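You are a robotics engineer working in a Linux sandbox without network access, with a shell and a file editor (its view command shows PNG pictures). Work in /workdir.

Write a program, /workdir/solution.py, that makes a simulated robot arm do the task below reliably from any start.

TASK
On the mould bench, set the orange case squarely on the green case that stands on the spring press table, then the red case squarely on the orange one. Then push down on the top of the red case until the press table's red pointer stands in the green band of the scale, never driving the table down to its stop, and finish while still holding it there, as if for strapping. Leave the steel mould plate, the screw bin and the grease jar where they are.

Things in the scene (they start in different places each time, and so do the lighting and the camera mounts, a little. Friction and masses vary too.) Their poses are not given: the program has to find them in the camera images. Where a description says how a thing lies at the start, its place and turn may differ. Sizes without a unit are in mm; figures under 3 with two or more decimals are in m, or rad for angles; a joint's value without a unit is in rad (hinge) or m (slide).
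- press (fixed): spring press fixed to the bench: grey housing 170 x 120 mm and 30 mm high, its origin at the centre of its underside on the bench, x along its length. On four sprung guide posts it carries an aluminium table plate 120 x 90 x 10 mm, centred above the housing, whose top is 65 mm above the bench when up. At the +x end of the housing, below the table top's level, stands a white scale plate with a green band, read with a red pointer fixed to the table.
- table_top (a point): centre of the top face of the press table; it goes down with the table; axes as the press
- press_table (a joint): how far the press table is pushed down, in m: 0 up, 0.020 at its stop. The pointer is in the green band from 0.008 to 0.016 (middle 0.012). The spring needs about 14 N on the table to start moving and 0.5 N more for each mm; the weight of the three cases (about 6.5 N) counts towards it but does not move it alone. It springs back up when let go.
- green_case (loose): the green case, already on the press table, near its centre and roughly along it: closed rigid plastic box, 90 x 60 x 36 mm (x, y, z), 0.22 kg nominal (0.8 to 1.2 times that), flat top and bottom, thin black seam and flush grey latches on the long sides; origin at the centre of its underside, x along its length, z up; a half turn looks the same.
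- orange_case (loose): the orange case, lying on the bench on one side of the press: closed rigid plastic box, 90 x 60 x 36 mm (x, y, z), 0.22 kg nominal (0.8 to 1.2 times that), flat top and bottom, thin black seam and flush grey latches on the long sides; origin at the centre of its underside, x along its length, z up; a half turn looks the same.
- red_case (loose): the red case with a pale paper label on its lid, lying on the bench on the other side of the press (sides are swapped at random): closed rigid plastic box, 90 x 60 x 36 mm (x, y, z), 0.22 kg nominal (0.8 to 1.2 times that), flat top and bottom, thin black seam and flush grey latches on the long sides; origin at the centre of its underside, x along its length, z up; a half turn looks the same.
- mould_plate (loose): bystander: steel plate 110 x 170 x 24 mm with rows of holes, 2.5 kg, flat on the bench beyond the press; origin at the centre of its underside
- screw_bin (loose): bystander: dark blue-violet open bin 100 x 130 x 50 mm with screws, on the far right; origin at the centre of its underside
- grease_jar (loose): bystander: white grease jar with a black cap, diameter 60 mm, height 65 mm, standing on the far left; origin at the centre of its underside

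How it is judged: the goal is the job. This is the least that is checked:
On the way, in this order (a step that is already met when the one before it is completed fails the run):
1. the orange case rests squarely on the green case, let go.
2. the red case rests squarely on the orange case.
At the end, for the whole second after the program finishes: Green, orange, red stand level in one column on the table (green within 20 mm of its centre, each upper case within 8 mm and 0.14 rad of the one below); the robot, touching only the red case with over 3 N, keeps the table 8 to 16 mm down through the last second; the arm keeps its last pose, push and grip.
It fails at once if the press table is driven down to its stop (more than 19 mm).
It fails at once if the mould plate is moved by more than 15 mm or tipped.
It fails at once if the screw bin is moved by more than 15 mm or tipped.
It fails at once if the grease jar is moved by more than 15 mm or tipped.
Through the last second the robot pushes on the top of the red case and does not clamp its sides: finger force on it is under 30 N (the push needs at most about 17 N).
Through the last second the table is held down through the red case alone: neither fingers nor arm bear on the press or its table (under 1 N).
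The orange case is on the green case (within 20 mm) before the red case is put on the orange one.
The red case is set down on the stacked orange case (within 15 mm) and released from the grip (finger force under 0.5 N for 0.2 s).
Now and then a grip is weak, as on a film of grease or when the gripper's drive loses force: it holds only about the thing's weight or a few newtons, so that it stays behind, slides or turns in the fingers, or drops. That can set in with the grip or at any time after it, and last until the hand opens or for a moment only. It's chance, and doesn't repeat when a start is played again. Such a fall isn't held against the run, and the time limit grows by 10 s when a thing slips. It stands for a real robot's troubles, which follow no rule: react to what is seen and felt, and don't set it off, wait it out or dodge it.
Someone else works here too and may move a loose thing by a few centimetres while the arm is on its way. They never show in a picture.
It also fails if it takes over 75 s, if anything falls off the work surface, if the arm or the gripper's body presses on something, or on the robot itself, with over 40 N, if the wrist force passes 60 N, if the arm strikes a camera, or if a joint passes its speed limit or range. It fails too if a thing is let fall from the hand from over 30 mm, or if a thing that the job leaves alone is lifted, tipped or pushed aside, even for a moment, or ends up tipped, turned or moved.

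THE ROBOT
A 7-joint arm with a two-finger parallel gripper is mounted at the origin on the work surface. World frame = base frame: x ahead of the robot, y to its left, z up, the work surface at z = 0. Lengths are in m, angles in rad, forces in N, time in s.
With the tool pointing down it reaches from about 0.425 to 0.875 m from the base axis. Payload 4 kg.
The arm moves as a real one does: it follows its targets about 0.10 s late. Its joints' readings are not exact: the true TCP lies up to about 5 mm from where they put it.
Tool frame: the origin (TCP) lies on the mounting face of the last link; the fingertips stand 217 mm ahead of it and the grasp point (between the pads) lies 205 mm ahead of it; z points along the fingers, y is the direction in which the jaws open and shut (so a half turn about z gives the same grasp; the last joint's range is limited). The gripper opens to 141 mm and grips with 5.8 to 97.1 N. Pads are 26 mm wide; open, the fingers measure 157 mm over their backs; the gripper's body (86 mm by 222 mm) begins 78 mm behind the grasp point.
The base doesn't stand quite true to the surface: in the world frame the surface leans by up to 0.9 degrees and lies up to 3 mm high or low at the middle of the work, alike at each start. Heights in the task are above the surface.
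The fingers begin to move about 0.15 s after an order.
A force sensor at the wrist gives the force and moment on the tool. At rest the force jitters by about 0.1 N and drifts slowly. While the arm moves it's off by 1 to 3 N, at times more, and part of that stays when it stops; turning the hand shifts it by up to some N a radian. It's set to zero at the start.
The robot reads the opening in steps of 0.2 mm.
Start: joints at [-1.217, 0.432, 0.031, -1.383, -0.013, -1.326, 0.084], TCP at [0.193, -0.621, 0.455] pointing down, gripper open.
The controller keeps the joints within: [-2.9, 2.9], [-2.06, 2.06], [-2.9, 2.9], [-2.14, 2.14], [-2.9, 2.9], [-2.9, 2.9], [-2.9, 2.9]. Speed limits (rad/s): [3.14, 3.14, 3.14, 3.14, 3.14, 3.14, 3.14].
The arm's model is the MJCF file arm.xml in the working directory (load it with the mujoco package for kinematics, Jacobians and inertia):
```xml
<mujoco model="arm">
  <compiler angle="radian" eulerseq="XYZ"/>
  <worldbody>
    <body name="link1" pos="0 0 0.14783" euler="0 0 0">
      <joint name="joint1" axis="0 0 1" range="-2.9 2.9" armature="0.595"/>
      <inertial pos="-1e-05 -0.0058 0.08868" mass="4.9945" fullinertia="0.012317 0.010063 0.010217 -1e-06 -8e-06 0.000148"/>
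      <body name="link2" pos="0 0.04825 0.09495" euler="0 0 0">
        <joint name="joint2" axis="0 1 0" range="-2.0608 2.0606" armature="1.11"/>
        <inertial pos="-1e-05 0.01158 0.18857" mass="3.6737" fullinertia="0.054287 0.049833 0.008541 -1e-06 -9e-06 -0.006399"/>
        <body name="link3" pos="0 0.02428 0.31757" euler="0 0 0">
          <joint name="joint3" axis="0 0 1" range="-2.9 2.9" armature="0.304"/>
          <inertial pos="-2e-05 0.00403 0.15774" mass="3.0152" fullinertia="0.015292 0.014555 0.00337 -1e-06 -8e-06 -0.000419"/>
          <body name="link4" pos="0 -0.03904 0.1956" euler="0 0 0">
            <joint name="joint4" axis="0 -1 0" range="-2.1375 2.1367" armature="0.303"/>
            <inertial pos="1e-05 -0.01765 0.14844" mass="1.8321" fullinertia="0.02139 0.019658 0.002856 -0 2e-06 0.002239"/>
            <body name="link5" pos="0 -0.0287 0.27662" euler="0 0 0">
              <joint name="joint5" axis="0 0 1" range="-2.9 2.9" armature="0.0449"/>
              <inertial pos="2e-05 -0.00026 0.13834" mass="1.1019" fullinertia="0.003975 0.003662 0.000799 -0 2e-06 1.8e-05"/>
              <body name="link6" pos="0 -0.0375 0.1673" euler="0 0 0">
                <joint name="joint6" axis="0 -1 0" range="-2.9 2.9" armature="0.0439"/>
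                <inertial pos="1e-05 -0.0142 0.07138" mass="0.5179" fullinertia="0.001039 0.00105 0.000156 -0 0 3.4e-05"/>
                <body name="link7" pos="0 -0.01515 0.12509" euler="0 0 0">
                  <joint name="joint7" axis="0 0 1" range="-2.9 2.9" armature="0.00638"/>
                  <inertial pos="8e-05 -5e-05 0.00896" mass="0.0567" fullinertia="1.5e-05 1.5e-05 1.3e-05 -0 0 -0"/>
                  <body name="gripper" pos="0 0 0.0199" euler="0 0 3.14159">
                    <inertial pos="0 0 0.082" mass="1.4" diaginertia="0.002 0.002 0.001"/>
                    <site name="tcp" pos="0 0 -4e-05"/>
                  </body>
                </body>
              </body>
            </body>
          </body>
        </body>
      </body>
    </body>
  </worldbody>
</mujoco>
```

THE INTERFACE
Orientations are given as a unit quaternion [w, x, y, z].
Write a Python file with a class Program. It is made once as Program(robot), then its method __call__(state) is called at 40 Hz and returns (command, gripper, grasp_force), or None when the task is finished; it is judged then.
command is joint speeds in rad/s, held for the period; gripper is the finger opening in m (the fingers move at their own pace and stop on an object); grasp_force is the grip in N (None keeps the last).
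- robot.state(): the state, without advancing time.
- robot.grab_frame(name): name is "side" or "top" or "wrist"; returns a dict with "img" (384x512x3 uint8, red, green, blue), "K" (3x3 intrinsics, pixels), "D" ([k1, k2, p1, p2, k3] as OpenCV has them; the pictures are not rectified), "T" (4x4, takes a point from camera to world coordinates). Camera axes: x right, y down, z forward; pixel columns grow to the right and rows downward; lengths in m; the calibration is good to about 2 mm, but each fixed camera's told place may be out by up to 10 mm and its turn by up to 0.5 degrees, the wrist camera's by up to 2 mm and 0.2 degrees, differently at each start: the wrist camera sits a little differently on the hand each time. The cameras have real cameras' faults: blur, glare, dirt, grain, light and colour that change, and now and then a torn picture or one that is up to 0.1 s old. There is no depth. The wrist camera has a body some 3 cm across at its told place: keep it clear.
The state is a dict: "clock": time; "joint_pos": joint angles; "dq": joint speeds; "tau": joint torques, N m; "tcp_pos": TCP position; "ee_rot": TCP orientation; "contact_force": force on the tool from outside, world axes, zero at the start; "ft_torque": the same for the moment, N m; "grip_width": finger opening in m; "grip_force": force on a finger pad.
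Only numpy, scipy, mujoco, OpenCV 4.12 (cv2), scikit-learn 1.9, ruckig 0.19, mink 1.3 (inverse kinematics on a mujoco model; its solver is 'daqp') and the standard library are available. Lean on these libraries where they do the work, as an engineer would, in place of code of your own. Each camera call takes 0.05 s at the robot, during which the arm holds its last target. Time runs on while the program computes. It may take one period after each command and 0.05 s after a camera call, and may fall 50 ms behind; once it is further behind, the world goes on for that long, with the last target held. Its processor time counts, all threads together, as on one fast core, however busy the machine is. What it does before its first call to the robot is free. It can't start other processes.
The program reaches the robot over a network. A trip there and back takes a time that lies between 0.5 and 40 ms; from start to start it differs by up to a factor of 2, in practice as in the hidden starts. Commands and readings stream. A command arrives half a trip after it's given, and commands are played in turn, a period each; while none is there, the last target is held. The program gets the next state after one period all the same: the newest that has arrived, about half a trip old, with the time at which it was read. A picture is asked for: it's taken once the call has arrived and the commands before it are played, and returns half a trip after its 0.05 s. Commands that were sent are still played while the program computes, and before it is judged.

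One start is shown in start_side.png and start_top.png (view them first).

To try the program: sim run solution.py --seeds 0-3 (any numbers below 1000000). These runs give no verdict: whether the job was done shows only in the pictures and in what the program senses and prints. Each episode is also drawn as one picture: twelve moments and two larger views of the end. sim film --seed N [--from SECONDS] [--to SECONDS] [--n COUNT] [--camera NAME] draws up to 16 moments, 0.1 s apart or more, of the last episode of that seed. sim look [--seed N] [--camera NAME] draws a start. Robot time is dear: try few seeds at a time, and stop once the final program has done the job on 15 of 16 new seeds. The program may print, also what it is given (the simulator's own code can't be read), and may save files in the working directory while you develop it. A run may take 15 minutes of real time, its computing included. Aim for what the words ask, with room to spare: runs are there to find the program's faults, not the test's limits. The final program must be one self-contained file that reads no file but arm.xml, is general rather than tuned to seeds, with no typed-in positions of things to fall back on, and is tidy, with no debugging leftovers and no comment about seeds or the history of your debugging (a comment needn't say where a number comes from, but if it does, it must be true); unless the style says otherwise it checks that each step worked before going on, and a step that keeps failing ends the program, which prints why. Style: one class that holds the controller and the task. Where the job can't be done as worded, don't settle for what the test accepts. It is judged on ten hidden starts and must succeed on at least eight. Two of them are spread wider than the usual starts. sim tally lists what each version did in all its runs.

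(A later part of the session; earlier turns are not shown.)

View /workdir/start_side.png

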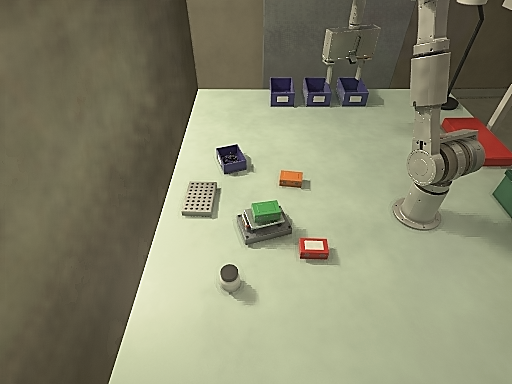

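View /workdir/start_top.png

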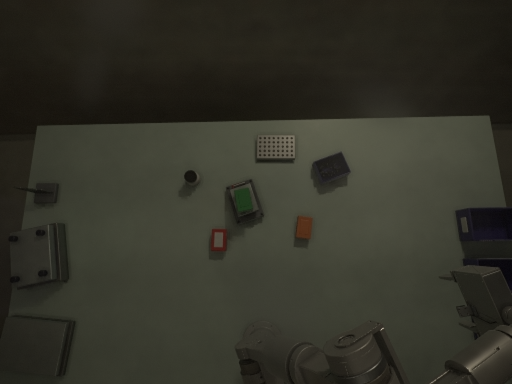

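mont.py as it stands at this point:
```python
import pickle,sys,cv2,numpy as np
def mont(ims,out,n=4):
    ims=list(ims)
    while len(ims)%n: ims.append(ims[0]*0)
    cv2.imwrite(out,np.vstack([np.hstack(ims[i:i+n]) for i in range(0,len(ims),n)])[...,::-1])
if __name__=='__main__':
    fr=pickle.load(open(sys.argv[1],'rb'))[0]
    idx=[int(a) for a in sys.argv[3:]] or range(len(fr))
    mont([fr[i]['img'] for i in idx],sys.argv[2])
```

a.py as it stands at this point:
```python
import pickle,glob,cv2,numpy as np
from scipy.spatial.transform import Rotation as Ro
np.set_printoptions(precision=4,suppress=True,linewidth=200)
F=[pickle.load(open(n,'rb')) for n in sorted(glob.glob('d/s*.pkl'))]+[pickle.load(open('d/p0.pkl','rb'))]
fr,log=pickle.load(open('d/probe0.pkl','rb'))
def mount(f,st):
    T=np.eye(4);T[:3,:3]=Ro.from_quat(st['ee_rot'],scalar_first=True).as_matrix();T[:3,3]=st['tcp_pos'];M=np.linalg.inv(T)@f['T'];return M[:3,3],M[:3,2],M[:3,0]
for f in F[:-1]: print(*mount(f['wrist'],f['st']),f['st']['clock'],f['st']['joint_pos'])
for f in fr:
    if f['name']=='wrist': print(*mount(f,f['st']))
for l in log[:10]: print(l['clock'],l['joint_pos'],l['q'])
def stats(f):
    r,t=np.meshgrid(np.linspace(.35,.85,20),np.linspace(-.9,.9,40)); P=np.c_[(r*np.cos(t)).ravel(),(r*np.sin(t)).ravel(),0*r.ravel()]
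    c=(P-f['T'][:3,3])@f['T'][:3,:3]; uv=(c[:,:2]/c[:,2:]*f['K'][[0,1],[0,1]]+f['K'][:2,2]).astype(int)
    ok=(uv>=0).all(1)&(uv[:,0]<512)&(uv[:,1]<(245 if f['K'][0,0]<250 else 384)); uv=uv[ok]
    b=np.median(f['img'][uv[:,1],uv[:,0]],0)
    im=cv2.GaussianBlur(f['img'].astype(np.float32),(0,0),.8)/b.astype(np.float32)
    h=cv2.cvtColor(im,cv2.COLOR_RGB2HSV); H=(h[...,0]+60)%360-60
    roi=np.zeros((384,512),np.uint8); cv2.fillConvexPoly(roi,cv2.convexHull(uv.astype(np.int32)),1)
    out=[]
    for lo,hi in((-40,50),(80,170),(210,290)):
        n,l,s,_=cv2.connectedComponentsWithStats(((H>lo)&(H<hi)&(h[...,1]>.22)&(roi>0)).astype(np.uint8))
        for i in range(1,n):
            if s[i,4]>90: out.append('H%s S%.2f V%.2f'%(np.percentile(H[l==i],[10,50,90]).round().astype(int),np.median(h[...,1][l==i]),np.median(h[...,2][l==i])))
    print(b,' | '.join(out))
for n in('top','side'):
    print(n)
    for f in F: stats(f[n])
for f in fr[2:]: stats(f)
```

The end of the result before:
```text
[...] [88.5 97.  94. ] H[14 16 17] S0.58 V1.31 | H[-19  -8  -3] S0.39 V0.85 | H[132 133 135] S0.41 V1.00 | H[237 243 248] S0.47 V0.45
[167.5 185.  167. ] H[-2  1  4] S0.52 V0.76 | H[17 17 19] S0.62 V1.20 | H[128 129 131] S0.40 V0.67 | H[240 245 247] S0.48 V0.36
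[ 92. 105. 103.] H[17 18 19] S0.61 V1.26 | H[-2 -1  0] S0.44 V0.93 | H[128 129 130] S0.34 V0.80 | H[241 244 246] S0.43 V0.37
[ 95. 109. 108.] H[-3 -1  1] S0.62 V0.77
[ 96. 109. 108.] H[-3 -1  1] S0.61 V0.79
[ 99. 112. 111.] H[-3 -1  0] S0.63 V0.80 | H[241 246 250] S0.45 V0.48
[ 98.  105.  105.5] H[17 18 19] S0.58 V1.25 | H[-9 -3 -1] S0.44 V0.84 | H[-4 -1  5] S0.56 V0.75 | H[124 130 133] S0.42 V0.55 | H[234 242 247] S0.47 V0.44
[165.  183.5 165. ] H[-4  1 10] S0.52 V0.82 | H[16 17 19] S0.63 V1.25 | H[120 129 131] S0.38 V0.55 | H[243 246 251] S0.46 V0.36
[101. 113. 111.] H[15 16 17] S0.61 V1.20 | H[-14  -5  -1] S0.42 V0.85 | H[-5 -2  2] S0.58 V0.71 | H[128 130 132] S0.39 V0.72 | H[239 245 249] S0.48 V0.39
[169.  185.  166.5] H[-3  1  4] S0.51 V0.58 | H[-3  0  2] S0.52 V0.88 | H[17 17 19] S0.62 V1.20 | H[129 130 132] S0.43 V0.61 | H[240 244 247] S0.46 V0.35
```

```bash
cd /workdir; cat > solution.py <<'E'
"""Stack the orange and the red case on the green one, then hold the press table in its green band.

Poses are 4x4 matrices. The hand's pose is taken at the grasp point, a box's at its centre.
Methods that take robot time are generators that yield one joint speed command per period.
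"""
from collections import deque, namedtuple
from itertools import product

import cv2
import mink
import mujoco
import numpy as np
from ruckig import ControlInterface, InputParameter, Ruckig, Synchronization, Trajectory
from scipy.optimize import least_squares
from scipy.spatial.transform import Rotation

Box = namedtuple("Box", "pose size")

DT = 0.025
CASE = np.array([0.090, 0.060, 0.036])
HOUSING = np.array([0.170, 0.120, 0.030])
TABLE = np.array([0.120, 0.090, 0.010])
TABLE_HEIGHT = 0.065
BAND_MIDDLE = 0.012
SPRING_RATE = 500.0
COLUMN = ("green", "orange", "red")

GRASP_POINT = 0.205       # ahead of the TCP
FINGERTIP = 0.012         # ahead of the grasp point
FINGER_GAP = 0.011        # between each open finger and the case
TIP_CLEARANCE = 0.008     # of the fingertips above the underside of a gripped case
CARRY_CLEARANCE = 0.030
GRIP_FORCE = 40.0
FAST, SLOW, CREEP = 0.45, 0.08, 0.012
SQUARE_OFFSET, SQUARE_TURN = 0.004, 0.06

# Hue range in degrees and the colour mix that is zero on the bench, once the bench is made grey.
COLOURS = {"red": (-25, 10, (1, -0.5, -0.5)), "orange": (10, 45, (1, 0, -1)),
           "green": (95, 170, (-0.5, 1, -0.5)), "blue": (220, 275, (-0.5, -0.5, 1))}
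CORNERS = np.array(list(product((-0.5, 0.5), repeat=3)))

# How far a fit may be expected to move a box along and about its own axes.
LEVEL = np.array([0.05, 0.05, 0.02, 0.003, 0.003, 0.5])
SEATED = np.array([0.02, 0.02, 0.0002, 0.001, 0.001, 0.2])
FREE = np.array([0.05, 0.05, 0.05, 0.5, 0.5, 0.5])


class Program:
    def __init__(self, robot):
        self.robot = robot
        self.model = mujoco.MjModel.from_xml_path("arm.xml")
        self.arm = mink.Configuration(self.model)
        self.tool_task = mink.FrameTask("tcp", "site", position_cost=1.0, orientation_cost=0.3)
        self.elbow_task = mink.PostureTask(self.model, cost=[0, 0, 0.01, 0, 0, 0, 0])
        self.elbow_task.set_target(np.zeros(7))
        self.limits = [mink.ConfigurationLimit(self.model, min_distance_from_limits=0.02)]
        self.state = None
        self.forces = deque(maxlen=6)
        self.joints = None        # joint target, as integrated from the commands
        self.target = None        # hand target
        self.mount = None         # wrist camera in the hand's frame
        self.opening, self.grip = 0.1, GRIP_FORCE
        self.cases = {}           # name: box where last seen or put
        self.held = None          # box in the hand's frame
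        self.press = None         # box of the housing
        self.script = self.run()

    def __call__(self, state):
        self.state = state
        self.forces.append(state["contact_force"][2])
        try:
            speeds = next(self.script)
        except StopIteration:
            return None
        except RuntimeError as error:
            self.say(f"giving up: {error}")
            return None
        return speeds, self.opening, self.grip

    def say(self, text):
        print(f"{self.state['clock']:5.1f} s  {text}")

    # ------------------------------------------------------------------ task

    def run(self):
        yield from self.start()
        yield from self.survey()
        for _ in range(3):
            yield from self.build_column()
            if (yield from self.push_down()):
                return
        raise RuntimeError("the press table could not be held in the green band")

    def start(self):
        """Let the servos take up their first commands, then start from where the arm stands."""
        for _ in range(16):
            yield np.zeros(7)
        self.joints = np.array(self.state["joint_pos"])
        self.arm.update(self.joints)
        self.target = self.hand()
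        self.mount = np.linalg.inv(self.target) @ self.robot.grab_frame("wrist")["T"]

    def survey(self):
        """Spot the cases from afar, then measure the green case and the press from above."""
        for _ in range(4):
            views = [self.picture("top"), self.picture("side")]
            for name in COLUMN:
                height = CASE[2] / 2 + (TABLE_HEIGHT if name == "green" else 0)
                box = None if name in self.cases else self.spot(views, name, height)
                if box is not None:
                    self.cases[name] = box
            if len(self.cases) == len(COLUMN):
                break
            yield from self.wait(0.2)
        else:
            raise RuntimeError(f"only these cases can be seen: {list(self.cases)}")
        green, view = yield from self.find("green")
        drop = CASE[2] / 2 + TABLE_HEIGHT - HOUSING[2] / 2
        guess = Box(self.shifted(green.pose, [0, 0, -drop]), HOUSING)
        press, quality = self.fit_edges([view], "dark", guess, SEATED, reach=16)
        self.press = press if quality > 0.6 else guess

    def build_column(self):
        """Work up the column. A case counts as stacked once it is set down and seen to be square."""
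        set_down = {"green"}
        level = 0 if not self.seated("green") else 1
        for _ in range(14):
            name = COLUMN[level]
            box, view = yield from self.find(name)
            if name in set_down and self.seated(name):
                level += 1
                if level == len(COLUMN):
                    return
                continue
            set_down.discard(name)
            if not (yield from self.pick(name, view)):
                continue
            outcome = yield from self.stack(name)
            if outcome == "done":
                set_down.add(name)
            else:
                level = max(level - 1, 0)
        raise RuntimeError(f"the {name} case could not be stacked")

    def seat(self, name):
        """The pose at which a case belongs."""
        if name == "green":
            return self.shifted(self.press.pose, [0, 0, TABLE_HEIGHT + (CASE[2] - HOUSING[2]) / 2])
        return self.shifted(self.cases[COLUMN[COLUMN.index(name) - 1]].pose, [0, 0, CASE[2]])

    def seated(self, name):
        box = self.cases[name]
        error = np.linalg.inv(self.seat(name)) @ box.pose
        offset, turn = np.hypot(*error[:2, 3]), np.arccos(min(abs(error[0, 0]), 1))
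        self.say(f"{name} is {offset * 1e3:.1f} mm and {turn:.3f} rad from its seat, "
                 f"{error[2, 3] * 1e3:+.1f} mm in height")
        max_offset, max_turn = (0.016, 0.5) if name == "green" else (SQUARE_OFFSET, SQUARE_TURN)
        return (box.size[2] == CASE[2] and abs(error[2, 3]) < 0.010
                and offset < max_offset and turn < max_turn)

    def find(self, name):
        """Measure a case with the wrist camera right above it; returns its box and the view."""
        for attempt in range(5):
            yield from self.travel(self.viewpoint(self.cases[name], extra=0.06 * (attempt > 1)))
            view = yield from self.look()
            box, quality = self.locate(view, name)
            if box is None:
                box = self.spot([self.picture("side"), self.picture("top")], name, CASE[2] / 2)
            if box is None:
                continue
            self.cases[name] = box
            overhead = np.abs(self.apply(np.linalg.inv(box.pose), view["T"][:3, 3])[:2])
            if quality > 0.7 and np.all(overhead < box.size[:2] / 2 + 0.04):
                return box, view
        raise RuntimeError(f"the {name} case cannot be measured")

    def pick(self, name, view):
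        """Grip a case and lift it to carrying height; False if it has to be found again."""
        clutter = self.clutter(view)
        grasp, width = self.choose_grasp(name, clutter)
        self.opening = width + 2 * FINGER_GAP
        for _ in range(3):
            box = self.cases[name]
            rise = self.top(box) + 0.020 + FINGERTIP - grasp[2, 3]
            yield from self.travel(self.shifted(grasp, self.way_out(grasp) * rise), overhead=False)
            seen, quality = self.fit_edges([(yield from self.look())], name, box, LEVEL, reach=8)
            if quality < 0.65:
                self.say(f"{name} is no longer where it was seen")
                return False
            self.cases[name] = seen
            grasp = seen.pose @ np.linalg.inv(box.pose) @ grasp
            if np.linalg.norm((seen.pose - box.pose)[:2, 3]) < 0.004:
                break
        zero = np.mean(self.forces)
        blocked = yield from self.move(grasp, SLOW / 2, lambda: self.forces[-1] - zero > 6, abrupt=True)
        if blocked:
            self.say(f"the fingers struck something on the way to {name}")
            return False
        yield from self.settle()
        self.opening, self.grip = 0.0, GRIP_FORCE
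        yield from self.wait(1.5, lambda: self.state["grip_force"] > 0.8 * GRIP_FORCE)
        if abs(self.state["grip_width"] - width) > 0.004 or self.state["grip_force"] < GRIP_FORCE / 2:
            self.say(f"bad grip on {name}: {self.state['grip_width'] * 1e3:.1f} mm, "
                     f"{self.state['grip_force']:.1f} N")
            yield from self.release(width)
            return False

        # Closing centres the case between the fingers and turns it square to them.
        pose = np.linalg.inv(grasp) @ self.cases[name].pose
        self.held = Box(pose, self.cases[name].size)
        self.held, _ = self.measure_held((yield from self.look()), name)
        self.origin = self.target @ self.held.pose
        rise = self.skyline(name) + CARRY_CLEARANCE - self.bottom(self.cases[name])
        yield from self.move(self.shifted(grasp, [0, 0, max(rise, 0.03)]), FAST, self.grip_failing)
        if (yield from self.grip_holds(name)):
            return True
        yield from self.put_back(name)
        return False

    def stack(self, name):
        """Carry the held case to its seat and set it down there."""
        seat = self.seat(name)
        goal = self.hand_for(seat)
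        back = goal[:3, 0] * [1, 1, 0]
        hover = self.shifted(goal, -0.022 * back / np.linalg.norm(back) + [0, 0, CARRY_CLEARANCE])
        yield from self.move(hover, FAST, self.dropped)
        view = None if self.dropped() else (yield from self.look())
        if self.dropped():
            yield from self.put_back(name)
            return "dropped"
        held, shift = self.measure_held(view, name)
        self.held = held
        if name != "green":
            below = COLUMN[COLUMN.index(name) - 1]
            box, quality = self.fit_edges([view], below, self.cases[below], SEATED, reach=8)
            if quality < 0.5:
                self.say(f"{below} is no longer where it was seen")
                yield from self.move(self.shifted(self.origin @ np.linalg.inv(self.held.pose), 0, z=self.target[2, 3]), FAST, self.dropped)
                yield from self.put_back(name)
                return "moved"
            self.cases[below] = box
        done = yield from self.set_down(name, self.hand_for(self.seat(name)), 0.008 + shift)
        return "done" if done else "dropped"

    def put_back(self, name):
        """Return a case that is loose in the hand to where it was picked up."""
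        if self.dropped():
            self.say(f"{name} fell from the hand")
            self.cases[name] = Box(self.shifted(self.hand() @ self.held.pose, 0, z=CASE[2] / 2), CASE)
            yield from self.release(0.06)
        else:
            yield from self.set_down(name, self.origin @ np.linalg.inv(self.held.pose), 0.025)

    def set_down(self, name, goal, margin):
        """Lower the held case until it bears and let go; False if it fell on the way."""
        yield from self.move(self.shifted(goal, [0, 0, margin]), 2 * SLOW, self.dropped)
        yield from self.settle()
        touched = yield from self.touch(margin + 0.008, self.dropped)
        fell = self.dropped()
        self.say(f"{name} " + ("fell from the hand" if fell else
                               f"set down {(self.target[2, 3] - goal[2, 3]) * 1e3:+.1f} mm from the expected height"))
        self.cases[name] = Box(goal @ self.held.pose, self.held.size)
        yield from self.release(self.held_width())
        return touched and not fell

    def release(self, width):
        self.opening = width + 2 * FINGER_GAP
        yield from self.wait(1.5, lambda: self.state["grip_width"] > self.opening - 0.003)
        yield from self.wait(0.2)
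        self.held = None

    def held_width(self):
        return np.abs(self.held.pose[1, :3]) @ self.held.size

    def dropped(self):
        return self.state["grip_width"] < CASE[2] - 0.006

    def grip_failing(self):
        return self.dropped() or self.state["grip_force"] < GRIP_FORCE / 3

    def grip_holds(self, name):
        if self.grip_failing():
            self.say(f"the grip on {name} has failed")
            return False
        self.held, shift = self.measure_held((yield from self.look()), name)
        if shift > 0.003:
            self.say(f"{name} has slipped by {shift * 1e3:.0f} mm")
        return shift <= 0.003 and not self.grip_failing()

    def push_down(self):
        """Push on the red case with the fingertips until the table is in the middle of the band."""
        red = self.cases["red"]
        above = self.shifted(self.upright_over(red.pose)[0], 0, z=self.top(red) + FINGERTIP + 0.008)
        self.opening, self.grip = 0.024, 10.0
        yield from self.move(self.shifted(above, 0, z=self.target[2, 3]), FAST)
        yield from self.wait(1.5, lambda: self.state["grip_width"] < self.opening + 0.002)
        yield from self.move(above, SLOW)
        yield from self.settle()
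        zero = np.mean(self.forces)
        if not (yield from self.touch(0.016, lambda: False)):
            return False
        contact = self.target[2, 3]
        yield from self.move(self.shifted(self.target, [0, 0, -BAND_MIDDLE]), CREEP / 2,
                             lambda: self.forces[-1] - zero > 20, abrupt=True)
        yield from self.wait(0.8)
        self.say(f"pushed {(contact - self.hand()[2, 3]) * 1e3:.1f} mm, {np.mean(self.forces) - zero:.1f} N")
        return True

    # -------------------------------------------------------------- planning

    def skyline(self, without=None):
        """Height of the tallest thing the hand has to pass over."""
        tops = [self.top(box) for name, box in self.cases.items() if name != without]
        return max(tops + [TABLE_HEIGHT + 0.010])

    def upright_over(self, pose):
        """Hand poses pointing down, square to a box, the one with the least wrist turn first."""
        azimuth = np.arctan2(pose[1, 3], pose[0, 3])
        yaw = azimuth + self.wrap(np.arctan2(pose[1, 0], pose[0, 0]) - azimuth, np.pi)
        return [self.pose_of(pose[:3, 3], Rotation.from_euler("ZX", [yaw + turn, np.pi]))
                for turn in (0, np.pi)]

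    def viewpoint(self, box, extra=0.0):
        """A reachable hand pose that puts the camera above the box."""
        hand = self.upright_over(box.pose)[0]
        hand = self.shifted(hand, -hand[:3, 0] * (self.mount[0, 3] - 0.025))
        for rise in np.arange(0, 0.3, 0.03):
            pose = self.shifted(hand, 0, z=self.skyline() + FINGERTIP + 0.025 + extra + rise)
            if self.reachable(pose):
                return pose
        raise RuntimeError("a case lies out of reach")

    def choose_grasp(self, name, clutter):
        """The plainest reachable grasp that keeps the hand clear; returns it and its width."""
        box = self.cases[name]
        solids = [other for key, other in self.cases.items() if key != name]
        solids += [self.press, Box(self.shifted(self.press.pose, [0, 0, TABLE_HEIGHT - 0.020]), TABLE)]
        solids = np.vstack([self.surface_points(solid) for solid in solids])
        options = []
        for quarter, pitch, slide in product(range(4), (0, -15, 15, -30, 30), (0, -0.012, 0.012)):
            tilt = np.radians(abs(pitch))
            width = box.size[(quarter + 1) % 2]
            height = TIP_CLEARANCE + FINGERTIP * np.cos(tilt) + 0.013 * np.sin(tilt) - box.size[2] / 2
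            turn = Rotation.from_euler("ZYX", [90 * quarter, pitch, 180], degrees=True)
            along = Rotation.from_euler("Z", 90 * quarter, degrees=True).apply([slide, 0, height])
            grasp = box.pose @ self.pose_of(along, turn)
            hand = self.hand_boxes(grasp, width + 2 * FINGER_GAP)
            room, soft_room = self.clearance(hand, solids), self.clearance(hand, clutter)
            cost = (1.5 * (quarter % 2) + abs(pitch) / 10 + 2 * bool(slide)
                    + 0.5 * abs(self.coordinates(grasp)[3])
                    + 1000 * max(0.012 - room, 0) + 600 * max(0.008 - soft_room, 0))
            if room > 0.002:
                options.append((cost, grasp, width, room, soft_room, quarter, pitch, slide))
        for cost, grasp, width, *info in sorted(options, key=lambda option: option[0]):
            if self.reachable(grasp):
                self.say(f"grasp {cost:.1f} {np.round(info, 3)}")
                return grasp, width
        raise RuntimeError(f"there is no room to grip the {name} case")

    def hand_for(self, seat):
        """The hand pose that brings the held case to a seat, either way round."""
        half_turn = np.diag([-1.0, -1, 1, 1])
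        poses = [seat @ turn @ np.linalg.inv(self.held.pose) for turn in (np.eye(4), half_turn)]
        for pose in sorted(poses, key=lambda pose: abs(self.coordinates(pose)[3])):
            if self.reachable(pose):
                return pose
        raise RuntimeError("the press is out of reach")

    @staticmethod
    def way_out(grasp):
        """Upward direction in the plane of the pads, scaled to unit height."""
        up = np.array([0, 0, 1.0]) - grasp[2, 1] * grasp[:3, 1]
        return up / up[2]

    def hand_boxes(self, hand, opening):
        """The two fingers, the gripper's body and the camera."""
        parts = [([0, side * (opening / 2 + 0.004), -0.033], [0.026, 0.008, 0.090]) for side in (-1, 1)]
        parts += [([0, 0, -0.141], [0.086, 0.222, 0.126]), (self.mount[:3, 3], [0.04, 0.04, 0.04])]
        return [Box(hand @ self.pose_of(centre), np.array(size)) for centre, size in parts]

    def clearance(self, boxes, points):
        """Least signed distance from the boxes to the points."""
        least = np.inf
        for box in boxes if len(points) else []:
            beyond = np.abs(self.apply(np.linalg.inv(box.pose), points)) - box.size / 2
            distance = np.linalg.norm(np.maximum(beyond, 0), axis=1) + np.minimum(beyond.max(1), 0)
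            least = min(least, distance.min())
        return least

    def surface_points(self, box):
        axes = [np.linspace(-0.5, 0.5, int(length / 0.008) + 2) for length in box.size]
        grid = np.stack(np.meshgrid(*axes), -1).reshape(-1, 3)
        return self.apply(box.pose, grid[(np.abs(grid) == 0.5).sum(1) > 1] * box.size)

    def reachable(self, hand):
        coordinates = self.coordinates(hand)
        if abs(coordinates[3]) > 2.5:
            return False
        arm = mink.Configuration(self.model, [coordinates[1], 0.6, 0, -1.6, 0, -0.94, -coordinates[3]])
        self.solve(arm, hand, 12)
        error = self.tool_task.compute_error(arm)
        return (np.linalg.norm(error) < 0.001 and abs(arm.q[2]) < 0.3 and -2.09 < arm.q[3] < -0.3
                and arm.q[5] < -0.25 and abs(arm.q[6]) < 2.75)

    # ---------------------------------------------------------------- vision

    def look(self):
        yield from self.settle()
        return self.picture("wrist")

    def picture(self, camera):
        return self.prepare(self.robot.grab_frame(camera), camera)

    def prepare(self, frame, camera):
        """Scale a frame's colours so that the bench is 1, 1, 1, and note what is in the way."""
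        view = dict(frame, wrist=camera == "wrist", screens=[])
        view["hand"] = view["T"] @ np.linalg.inv(self.mount) if view["wrist"] else self.hand()
        view["screens"] = self.hand_boxes(view["hand"], self.state["grip_width"])[:2 if view["wrist"] else 3]
        if self.held is not None:
            view["held"] = Box(view["hand"] @ self.held.pose, self.held.size)
        pixels = np.mgrid[4:512:8, 4:384:8].reshape(2, -1).T
        points = self.unproject(view, pixels, 0.0)
        pixels = pixels[self.in_work_area(points) & self.visible(view, points)]
        bench = np.median(view["img"][pixels[:, 1], pixels[:, 0]], axis=0)
        view["rgb"] = view["img"].astype(np.float32) / np.maximum(bench, 1).astype(np.float32)
        view["hsv"] = cv2.cvtColor(cv2.GaussianBlur(view["rgb"], (0, 0), 1.2), cv2.COLOR_RGB2HSV)
        view["hsv"][..., 0] = (view["hsv"][..., 0] + 60) % 360 - 60
        return view

    @staticmethod
    def in_work_area(points):
        radius = np.hypot(points[..., 0], points[..., 1])
        return (radius > 0.3) & (radius < 0.95) & (points[..., 0] > 0.3 * radius)

    @staticmethod
    def project(view, points):
        local = (points - view["T"][:3, 3]) @ view["T"][:3, :3]
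        return cv2.projectPoints(local, np.zeros(3), np.zeros(3), view["K"], view["D"])[0][:, 0]

    @staticmethod
    def unproject(view, pixels, height):
        rays = cv2.undistortPoints(np.asarray(pixels, float).reshape(-1, 1, 2), view["K"], view["D"])
        rays = cv2.convertPointsToHomogeneous(rays)[:, 0] @ view["T"][:3, :3].T
        return view["T"][:3, 3] + rays * (height - view["T"][2, 3]) / np.minimum(rays[:, 2:], -1e-3)

    def visible(self, view, points, screens=()):
        """Which points are hidden neither by the hand nor by the given boxes."""
        eye = view["T"][:3, 3]
        free = np.ones(len(points), bool)
        if view["wrist"]:
            rays = (points - eye) @ view["T"][:3, :3]
            free = rays[:, 1] < 0.235 * rays[:, 2]      # the gripper's body fills the picture below
        for box in [*view["screens"], *screens]:
            inverse = np.linalg.inv(box.pose)
            origin, half = self.apply(inverse, eye), box.size / 2 + 0.002
            rays = self.apply(inverse, points) - origin + 1e-12
            near, far = (-half - origin) / rays, (half - origin) / rays
            enter, leave = np.minimum(near, far).max(1), np.maximum(near, far).min(1)
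            free &= (enter > leave) | (enter > 1)
        return free

    @staticmethod
    def mask(view, colour):
        low, high, _ = COLOURS[colour]
        return cv2.inRange(view["hsv"], (low, 0.2, 0.15), (high, 1.0, 99.0))

    @staticmethod
    def strength(view, colour):
        """A picture that is high on things of a colour and low around them."""
        if colour not in view:
            if colour == "dark":
                image = -view["rgb"][..., 1]
            else:
                low, high, mix = COLOURS[colour]
                hue = view["hsv"][..., 0]
                weight = np.clip(np.minimum(hue - low, high - hue) / 8 + 0.5, 0, 1)
                image = np.maximum(view["rgb"] @ np.float32(mix), 0) * weight
            view[colour] = cv2.GaussianBlur(image, (0, 0), 0.8)
        return view[colour]

    def outline(self, view, name, height):
        """Convex outline of the largest case-sized patch of a colour in the work area, or None."""
        mask = cv2.morphologyEx(self.mask(view, name), cv2.MORPH_OPEN, np.ones((2, 2), np.uint8))
        mask = cv2.morphologyEx(mask, cv2.MORPH_CLOSE, np.ones((5, 5), np.uint8))
        best, most = None, 0.0
        for contour in cv2.findContours(mask, cv2.RETR_EXTERNAL, cv2.CHAIN_APPROX_SIMPLE)[0]:
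            if cv2.contourArea(contour) < 40:
                continue
            hull = cv2.convexHull(contour)[:, 0]
            points = self.unproject(view, hull, height)
            share = cv2.contourArea(np.float32(points[:, :2])) / (CASE[0] * CASE[1])
            if max(most, 0.25) < share < 4 and self.in_work_area(points.mean(0)):
                best, most = hull, share
        return best

    def rectangle(self, view, hull, height):
        """Level pose and length and width of an outline laid on a level plane."""
        points = self.unproject(view, hull, height)
        centre, sides, angle = cv2.minAreaRect(np.float32(points[:, :2]))
        turn = Rotation.from_euler("Z", angle + 90 * (sides[1] > sides[0]), degrees=True)
        return self.pose_of([*centre, height], turn), np.sort(sides)[::-1]

    def spot(self, views, name, height):
        """Rough box of a case from the first view that shows it, or None."""
        for view in views:
            hull = self.outline(view, name, height)
            if hull is not None:
                return Box(self.rectangle(view, hull, height)[0], CASE)
        return None

    def locate(self, view, name):
        """Box of a level case seen from above, and the quality of the fit."""
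        height = self.top(self.cases[name])
        hull = self.outline(view, name, height)
        if hull is None:
            return None, 0.0
        sides = self.rectangle(view, hull, height)[1]
        eye = view["T"][2, 3]
        height = max(eye - (eye - height) * np.sqrt(CASE[0] * CASE[1] / sides.prod()), CASE[2])
        pose = self.shifted(self.rectangle(view, hull, height)[0], [0, 0, -CASE[2] / 2])
        return self.fit_edges([view], name, Box(pose, CASE), LEVEL, reach=6)

    def measure_held(self, view, name):
        """The held case's box in the hand's frame, and how far it has moved there."""
        view = {key: value for key, value in view.items() if key != "held"}
        before = Box(view["hand"] @ self.held.pose, self.held.size)
        spread = np.array([0.01, 0.01, 0.003, 0.003, 0.003, 0.02])
        box, quality = self.fit_edges([view], name, before, spread, reach=6)
        if quality < 0.5:
            return self.held, 0.02
        shift = np.linalg.norm((box.pose - before.pose)[:3, 3])
        return Box(np.linalg.inv(view["hand"]) @ box.pose, box.size), shift

    def clutter(self, view):
        """Points on the dark or blue things in a view from above: the jar's cap and the bin."""
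        mask = (view["hsv"][..., 2] < 0.35) | (self.mask(view, "blue") > 0)
        mask = cv2.morphologyEx(np.uint8(mask), cv2.MORPH_OPEN, np.ones((7, 7), np.uint8))
        pixels = np.argwhere(mask[::4, ::4])[:, ::-1] * 4
        if not len(pixels):
            return np.zeros((0, 3))
        points = self.unproject(view, pixels, 0.055)
        return points[self.visible(view, points)]

    def rim(self, view, box):
        """Points along a box's visible outline, in its own frame, with their edges' directions."""
        eye = self.apply(np.linalg.inv(box.pose), view["T"][:3, 3])
        # A face seen at a grazing angle mirrors its surroundings and shows no colour.
        least = 0.3 * np.linalg.norm(eye) if view["wrist"] else 0.0
        points, directions = [], []
        for axis, signs in product(range(3), product((-1, 1), repeat=2)):
            others = [other for other in range(3) if other != axis]
            facing = np.array(signs) * eye[others] - box.size[others] / 2 > least
            if facing.sum() == 1:
                count = int(box.size[axis] / 0.003)
                edge = np.zeros((count, 3))
                edge[:, others] = np.array(signs) * box.size[others] / 2
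                edge[:, axis] = np.linspace(-1, 1, count) * (box.size[axis] / 2 - 0.003)
                points.append(edge)
                directions.append(np.tile(np.eye(3)[axis], (count, 1)))
        return np.vstack(points), np.vstack(directions)

    def match_edges(self, view, colour, box, reach):
        """For each visible rim point: the point, the nearby colour edge, its normal, and if it is there."""
        local, directions = self.rim(view, box)
        points = self.apply(box.pose, local)
        pixels = self.project(view, points)
        tangents = self.project(view, self.apply(box.pose, local + 0.001 * directions)) - pixels
        normals = tangents[:, ::-1] * [1, -1] / np.linalg.norm(tangents, axis=1, keepdims=True)
        outward = pixels - self.project(view, box.pose[None, :3, 3])
        normals *= np.sign((normals * outward).sum(1, keepdims=True))
        keep = self.visible(view, points, [view["held"]] if "held" in view else [])
        keep &= np.all((pixels > 2) & (pixels < (510, 382)), axis=1)
        local, pixels, normals = local[keep], pixels[keep], normals[keep]
        if not len(local):
            return local, pixels, normals, np.zeros(0, bool)
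        steps = np.arange(-reach - 1, reach + 1.1, 0.5)
        lines = np.float32(pixels[:, None] + steps[:, None] * normals[:, None])
        profiles = cv2.remap(self.strength(view, colour), lines, None, cv2.INTER_CUBIC,
                             borderMode=cv2.BORDER_REPLICATE)
        fall = profiles[:, :-2] - profiles[:, 2:]
        rows, peak = np.arange(len(fall)), fall[:, 1:-1].argmax(1) + 1
        left, middle, right = (fall[rows, peak + step] for step in (-1, 0, 1))
        found = (middle >= np.maximum(left, right)) & (middle > 0.025)
        offsets = steps[peak + 1] + 0.25 * (right - left) / np.maximum(2 * middle - left - right, 1e-6)
        return local, pixels + np.where(found, offsets, 0)[:, None] * normals, normals, found

    def fit_edges(self, views, colour, box, spread, reach):
        """Move a box onto the edges of a colour; returns it and the share of its rim that fits."""
        start, change = box.pose, np.zeros(6)

        def moved(change):
            return start @ self.pose_of(change[:3], Rotation.from_rotvec(change[3:]))

        def misfit(change):
            pose = moved(change)
            return np.concatenate([
                ((self.project(view, self.apply(pose, local[found])) - edges[found]) * normals[found]).sum(1)
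                for view, (local, edges, normals, found) in zip(views, matches) if found.any()])

        for pixels in (reach, (reach + 2) // 2, 3, 2):
            matches = [self.match_edges(view, colour, box, pixels) for view in views]
            found = np.concatenate([match[3] for match in matches])
            if found.sum() < 12:
                return box, 0.0
            change = least_squares(lambda change: np.r_[misfit(change), change / spread], change,
                                   x_scale=spread, loss="soft_l1", f_scale=0.5, max_nfev=12).x
            box = Box(moved(change), box.size)
        return box, (np.abs(misfit(change)) < 1.0).sum() / len(found)

    # ---------------------------------------------------------------- motion

    def hand(self):
        """The measured hand pose."""
        tcp = self.pose_of(self.state["tcp_pos"], Rotation.from_quat(self.state["ee_rot"], scalar_first=True))
        return tcp @ self.pose_of([0, 0, GRASP_POINT])

    def solve(self, arm, hand, iterations):
        self.tool_task.set_target(mink.SE3.from_matrix(hand @ self.pose_of([0, 0, -GRASP_POINT])))
        for _ in range(iterations):
            speeds = mink.solve_ik(arm, [self.tool_task, self.elbow_task], DT, "daqp", 1e-4, limits=self.limits)
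            arm.integrate_inplace(speeds, DT)

    def step(self):
        """One period's command toward the hand target."""
        self.solve(self.arm, self.target, 2)
        speeds = (self.arm.q - self.joints) / DT
        speeds /= max(np.abs(speeds).max() / 2.4, 1)
        self.joints = self.joints + speeds * DT
        return speeds

    def wait(self, seconds, until=lambda: False):
        for _ in range(round(seconds / DT)):
            if until():
                return
            yield self.step()

    def settle(self):
        """Wait until the hand has been still for longer than a picture can be old."""
        places = deque(maxlen=6)
        for _ in range(40):
            yield self.step()
            places.append(self.hand()[:3, 3])
            if len(places) == places.maxlen and np.ptp(places, axis=0).max() < 0.0004:
                return

    def move(self, goal, speed, stop=lambda: False, abrupt=False):
        """Move the hand, around the base rather than past it; True if `stop` cut the move short."""
        plan = InputParameter(6)
        plan.current_position, plan.target_position = self.coordinates(self.target), self.coordinates(goal)
        scale = np.array([1, 1 / plan.current_position[0], 1, 4, 2, 2])
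        plan.max_velocity, plan.max_acceleration, plan.max_jerk = speed * scale, 1.3 * scale, 10 * scale
        plan.synchronization = Synchronization.Phase
        path, time, stopped = Trajectory(6), 0.0, False
        Ruckig(6).calculate(plan, path)
        while time < path.duration:
            if not stopped and stop():
                if abrupt:
                    self.target = self.shifted(self.target, 0, z=self.hand()[2, 3])
                    return True
                plan.current_position, plan.current_velocity, plan.current_acceleration = path.at_time(time)
                plan.control_interface, time, stopped = ControlInterface.Velocity, 0.0, True
                Ruckig(6).calculate(plan, path)
            time += DT
            radius, azimuth, height, yaw, pitch, roll = path.at_time(min(time, path.duration))[0]
            self.target = self.pose_of([radius * np.cos(azimuth), radius * np.sin(azimuth), height],
                                       Rotation.from_euler("ZYX", [azimuth + yaw, pitch, roll + np.pi]))
            yield self.step()
        return stopped

    def travel(self, goal, overhead=True):
        """Take the empty hand up clear of everything, across, and down to the goal."""
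        safe = self.skyline() + FINGERTIP + 0.020
        if self.target[2, 3] < safe - 0.002 and (overhead or np.linalg.norm((goal - self.target)[:2]) > 0.02):
            yield from self.move(self.shifted(self.target, self.way_out(self.target) * (safe - self.target[2, 3])), FAST)
        if goal[2, 3] < safe - 0.002 < self.target[2, 3]:
            yield from self.move(self.shifted(goal, self.way_out(goal) * (safe - goal[2, 3])), FAST)
        yield from self.move(goal, FAST)

    def touch(self, depth, stop):
        """Creep down until something bears on the hand; True if it does within the depth."""
        zero = np.mean(self.forces)
        goal = self.shifted(self.target, [0, 0, -depth])
        return (yield from self.move(goal, CREEP, lambda: self.forces[-1] - zero > 3 or stop(), abrupt=True))

    # -------------------------------------------------------------- geometry

    def coordinates(self, hand):
        """Radius, azimuth, height, yaw from the radial direction, pitch and roll of a hand pose."""
        x, y, z = hand[:3, 3]
        yaw, pitch, roll = Rotation.from_matrix(hand[:3, :3] * [1, -1, -1]).as_euler("ZYX")
        azimuth = np.arctan2(y, x)
        return [np.hypot(x, y), azimuth, z, self.wrap(yaw - azimuth, 2 * np.pi), pitch, roll]

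    @staticmethod
    def wrap(angle, period):
        return (angle + period / 2) % period - period / 2

    @staticmethod
    def pose_of(position, rotation=None):
        pose = np.eye(4)
        pose[:3, 3] = position
        if rotation is not None:
            pose[:3, :3] = rotation.as_matrix()
        return pose

    @staticmethod
    def shifted(pose, offset, z=None):
        """A pose moved along the world's axes, and to the height z if one is given."""
        pose = pose.copy()
        pose[:3, 3] += offset
        if z is not None:
            pose[2, 3] = z
        return pose

    @staticmethod
    def apply(pose, points):
        return points @ pose[:3, :3].T + pose[:3, 3]

    def top(self, box):
        return self.apply(box.pose, CORNERS * box.size)[:, 2].max()

    def bottom(self, box):
        return self.apply(box.pose, CORNERS * box.size)[:, 2].min()
E
cat > off.py <<'E'
import pickle,glob,cv2,numpy as np,time
from solution import *
from mont import mont
np.set_printoptions(precision=1,suppress=True,linewidth=200)
def show(b): return '%s rpy %s'%(b.pose[:3,3]*1e3,Rotation.from_matrix(b.pose[:3,:3]).as_euler('xyz',degrees=True))
def draw(P,v,b,z=4,half=64):
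    c=P.project(v,b.pose[None,:3,3])[0].astype(int); x0,y0=np.clip(c[0]-half,0,512-2*half),np.clip(c[1]-half,0,384-2*half)
    im=cv2.resize(v['img'][y0:y0+2*half,x0:x0+2*half],None,fx=z,fy=z,interpolation=cv2.INTER_CUBIC)
    im=cv2.convertScaleAbs(im,alpha=150/max(np.median(im),60))
    l,_=P.rim(v,b); pts=P.apply(b.pose,l); ok=P.visible(v,pts)
    for p in P.project(v,pts)[ok]: cv2.circle(im,tuple((((p-(x0,y0)+.5)*z-.5)*8).astype(int)),8,(0,255,255),-1,cv2.LINE_AA,3)
    return im
if __name__=='__main__':
    fr,log=pickle.load(open('d/probe0.pkl','rb'))
    P=Program(None); P.state=fr[2]['st']; P.mount=np.linalg.inv(P.hand())@fr[3]['T']; P.state=fr[3]['st'];P.mount=np.linalg.inv(P.hand())@fr[3]['T']
    for n in sorted(glob.glob('d/s*.pkl')):
        F=pickle.load(open(n,'rb')); P.state=F['st']
        for c in('top','side'):
            v=P.prepare(F[c],c); print(c,[ (b.pose[:2,3]*1e3 if b else None) for b in [P.spot([v],k,.083 if k=='green' else .018) for k in COLUMN]])
    ims=[]
    for i,n in zip(range(2,14),['orange']*4+['red']*4+['green']*4):
        P.state=fr[i]['st']; t=time.process_time(); v=P.prepare(fr[i],'wrist'); P.cases[n]=Box(P.pose_of([0,0,.018]),CASE)
        b,q=P.locate(v,n); print(i,n,show(b),'%.2f'%q,'%.3f'%(time.process_time()-t)); ims.append(draw(P,v,b))
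        if n=='green':
            g=Box(P.shifted(b.pose,[0,0,-.068]),HOUSING); p,q=P.fit_edges([v],'dark',g,SEATED,16); print('   press',show(p),q); G=b
            if i==11: ims[-1]=draw(P,v,p)
    P.held=Box(P.pose_of([0,0,.002],Rotation.from_euler('x',np.pi)),CASE)
    for i in (17,18,19,21):
        P.state=fr[i]['st'];v=P.prepare(fr[i],'wrist'); P.held,s=P.measure_held(v,'red'); print(show(P.held),s); ims.append(draw(P,v,Box(v['hand']@P.held.pose,CASE)))
        if i>18: v=P.prepare(fr[i],'wrist');b,q=P.fit_edges([v],'green',G,SEATED,8); print('  green',show(b),q)
    mont(ims,'m0.png')
E
python off.py
```

```text
top [array([484.9, -65.9]), array([419.4, 230.7]), array([ 453.5, -225.3])]
side [array([489.8, -49.7]), array([425.9, 241.8]), array([ 453.7, -221.1])]
top [array([649.9,  -7.4]), array([574.8, 219.3]), array([ 455.2, -339.6])]
side [array([657.4,   9.7]), array([581.7, 232.8]), array([ 465.1, -327.7])]
top [array([556.7, -67.1]), array([606.7, 349.9]), array([ 412.8, -360.3])]
side [array([577.9, -60.7]), array([628.2, 349.9]), array([ 433. , -355.6])]
top [array([604.8,  -7. ]), array([ 514.2, -268.2]), array([369.5, 293.7])]
side [array([608.9,   7.3]), array([ 518.8, -252. ]), array([369.8, 298.2])]
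top [array([472.1, -26.7]), array([ 505.9, -205.6]), array([550.6, 293.5])]
side [array([479.5,  -1.8]), array([ 513. , -177.8]), array([554.5, 306.4])]
top [array([ 450.8, -114.4]), array([ 380.5, -345.8]), array([470.8, 358.6])]
side [array([444.3, -86. ]), array([ 381.9, -311. ]), array([462.7, 369. ])]
top [array([542.8, -53.6]), array([475.5, 251.4]), array([ 348. , -288.8])]
side [array([547.1, -46. ]), array([474.8, 251.3]), array([ 359.5, -287.5])]
top [array([506. ,  27.6]), array([ 555.3, -324.4]), array([565.4, 345.7])]
side [array([502.9,  41. ]), array([ 551. , -312.3]), array([565.4, 351.7])]
top [array([488. , 114.1]), array([ 561.4, -425.3]), array([331.3, 396. ])]
side [array([479.7, 106.1]), array([ 556.3, -423.7]), array([324.1, 391.8])]
top [array([605.9,  13.4]), array([585.2, 336.4]), array([ 469.7, -241.8])]
side [array([594.7,  15.5]), array([569.8, 332.1]), array([ 453.2, -239.5])]
top [array([630.3, -82. ]), array([ 393.2, -307.7]), array([385.5, 342.7])]
side [array([631.7, -66.7]), array([ 393.4, -287.4]), array([387.9, 348.2])]
top [array([ 468.2, -138.1]), array([460.4, 318.7]), array([ 548.5, -315.6])]
side [array([ 468.1, -110.2]), array([457.8, 334.5]), array([ 552. , -284.6])]
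2 orange [575.  272.8  13.1] rpy [ 0.  -0.  94.4] 1.00 0.023
3 orange [574.4 272.8  13. ] rpy [ 0.  -0.  94.4] 1.00 0.026
4 orange [574.4 272.7  13.4] rpy [ 0.  -0.  94.4] 1.00 0.026
5 orange [574.1 272.9  13.3] rpy [ 0.  -0.  94.5] 1.00 0.023
6 red [ 449.8 -378.7   12.2] rpy [ 0.   0.  39.2] 1.00 0.026
7 red [ 449.6 -378.2   12.1] rpy [ 0.  -0.  39.2] 1.00 0.025
8 red [ 449.7 -378.2   12.3] rpy [ 0.   0.  39.2] 1.00 0.027
9 red [ 449.8 -377.9   12.1] rpy [ 0.  -0.  39.1] 1.00 0.027
10 green [609.  -52.9  76.4] rpy [ 0. -0. 17.] 1.00 0.023
   press [611.2 -51.5   8.5] rpy [ 0.   0.  18.3] 0.9427083333333334
11 green [609.  -52.9  76.5] rpy [ 0.  0. 17.] 1.00 0.026
   press [611.  -51.3   8.7] rpy [ 0.   0.  18.3] 0.9322916666666666
12 green [608.9 -53.   76.3] rpy [ 0.   0.  16.9] 1.00 0.025
   press [611.1 -51.3   8.8] rpy [ 0.   0.  18.3] 0.9270833333333334
13 green [609.1 -52.7  76.6] rpy [ 0.  -0.  16.9] 1.00 0.028
   press [594.7 -56.5   8.6] rpy [ 0.  -0.  18.3] 0.8489208633093526
[-5.  -1.7  8.9] rpy [-180.    -0.    -0.5] 0.008703508950420588
[-4.9 -1.7  9.1] rpy [-180.    -0.    -0.1] 0.0002000489513812858
[-8.7 -2.5  8.2] rpy [180.   -0.    1.7] 0.003980217248859685
  green [609.1 -52.9  76.6] rpy [ 0.  -0.  17.4] 1.0
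[-11.1  -1.5   8.8] rpy [180.   -0.   -0.3] 0.0026159026594377377
  green [609.5 -52.2  76.5] rpy [ 0. -0. 17.] 1.0
```

View /workdir/m0.png

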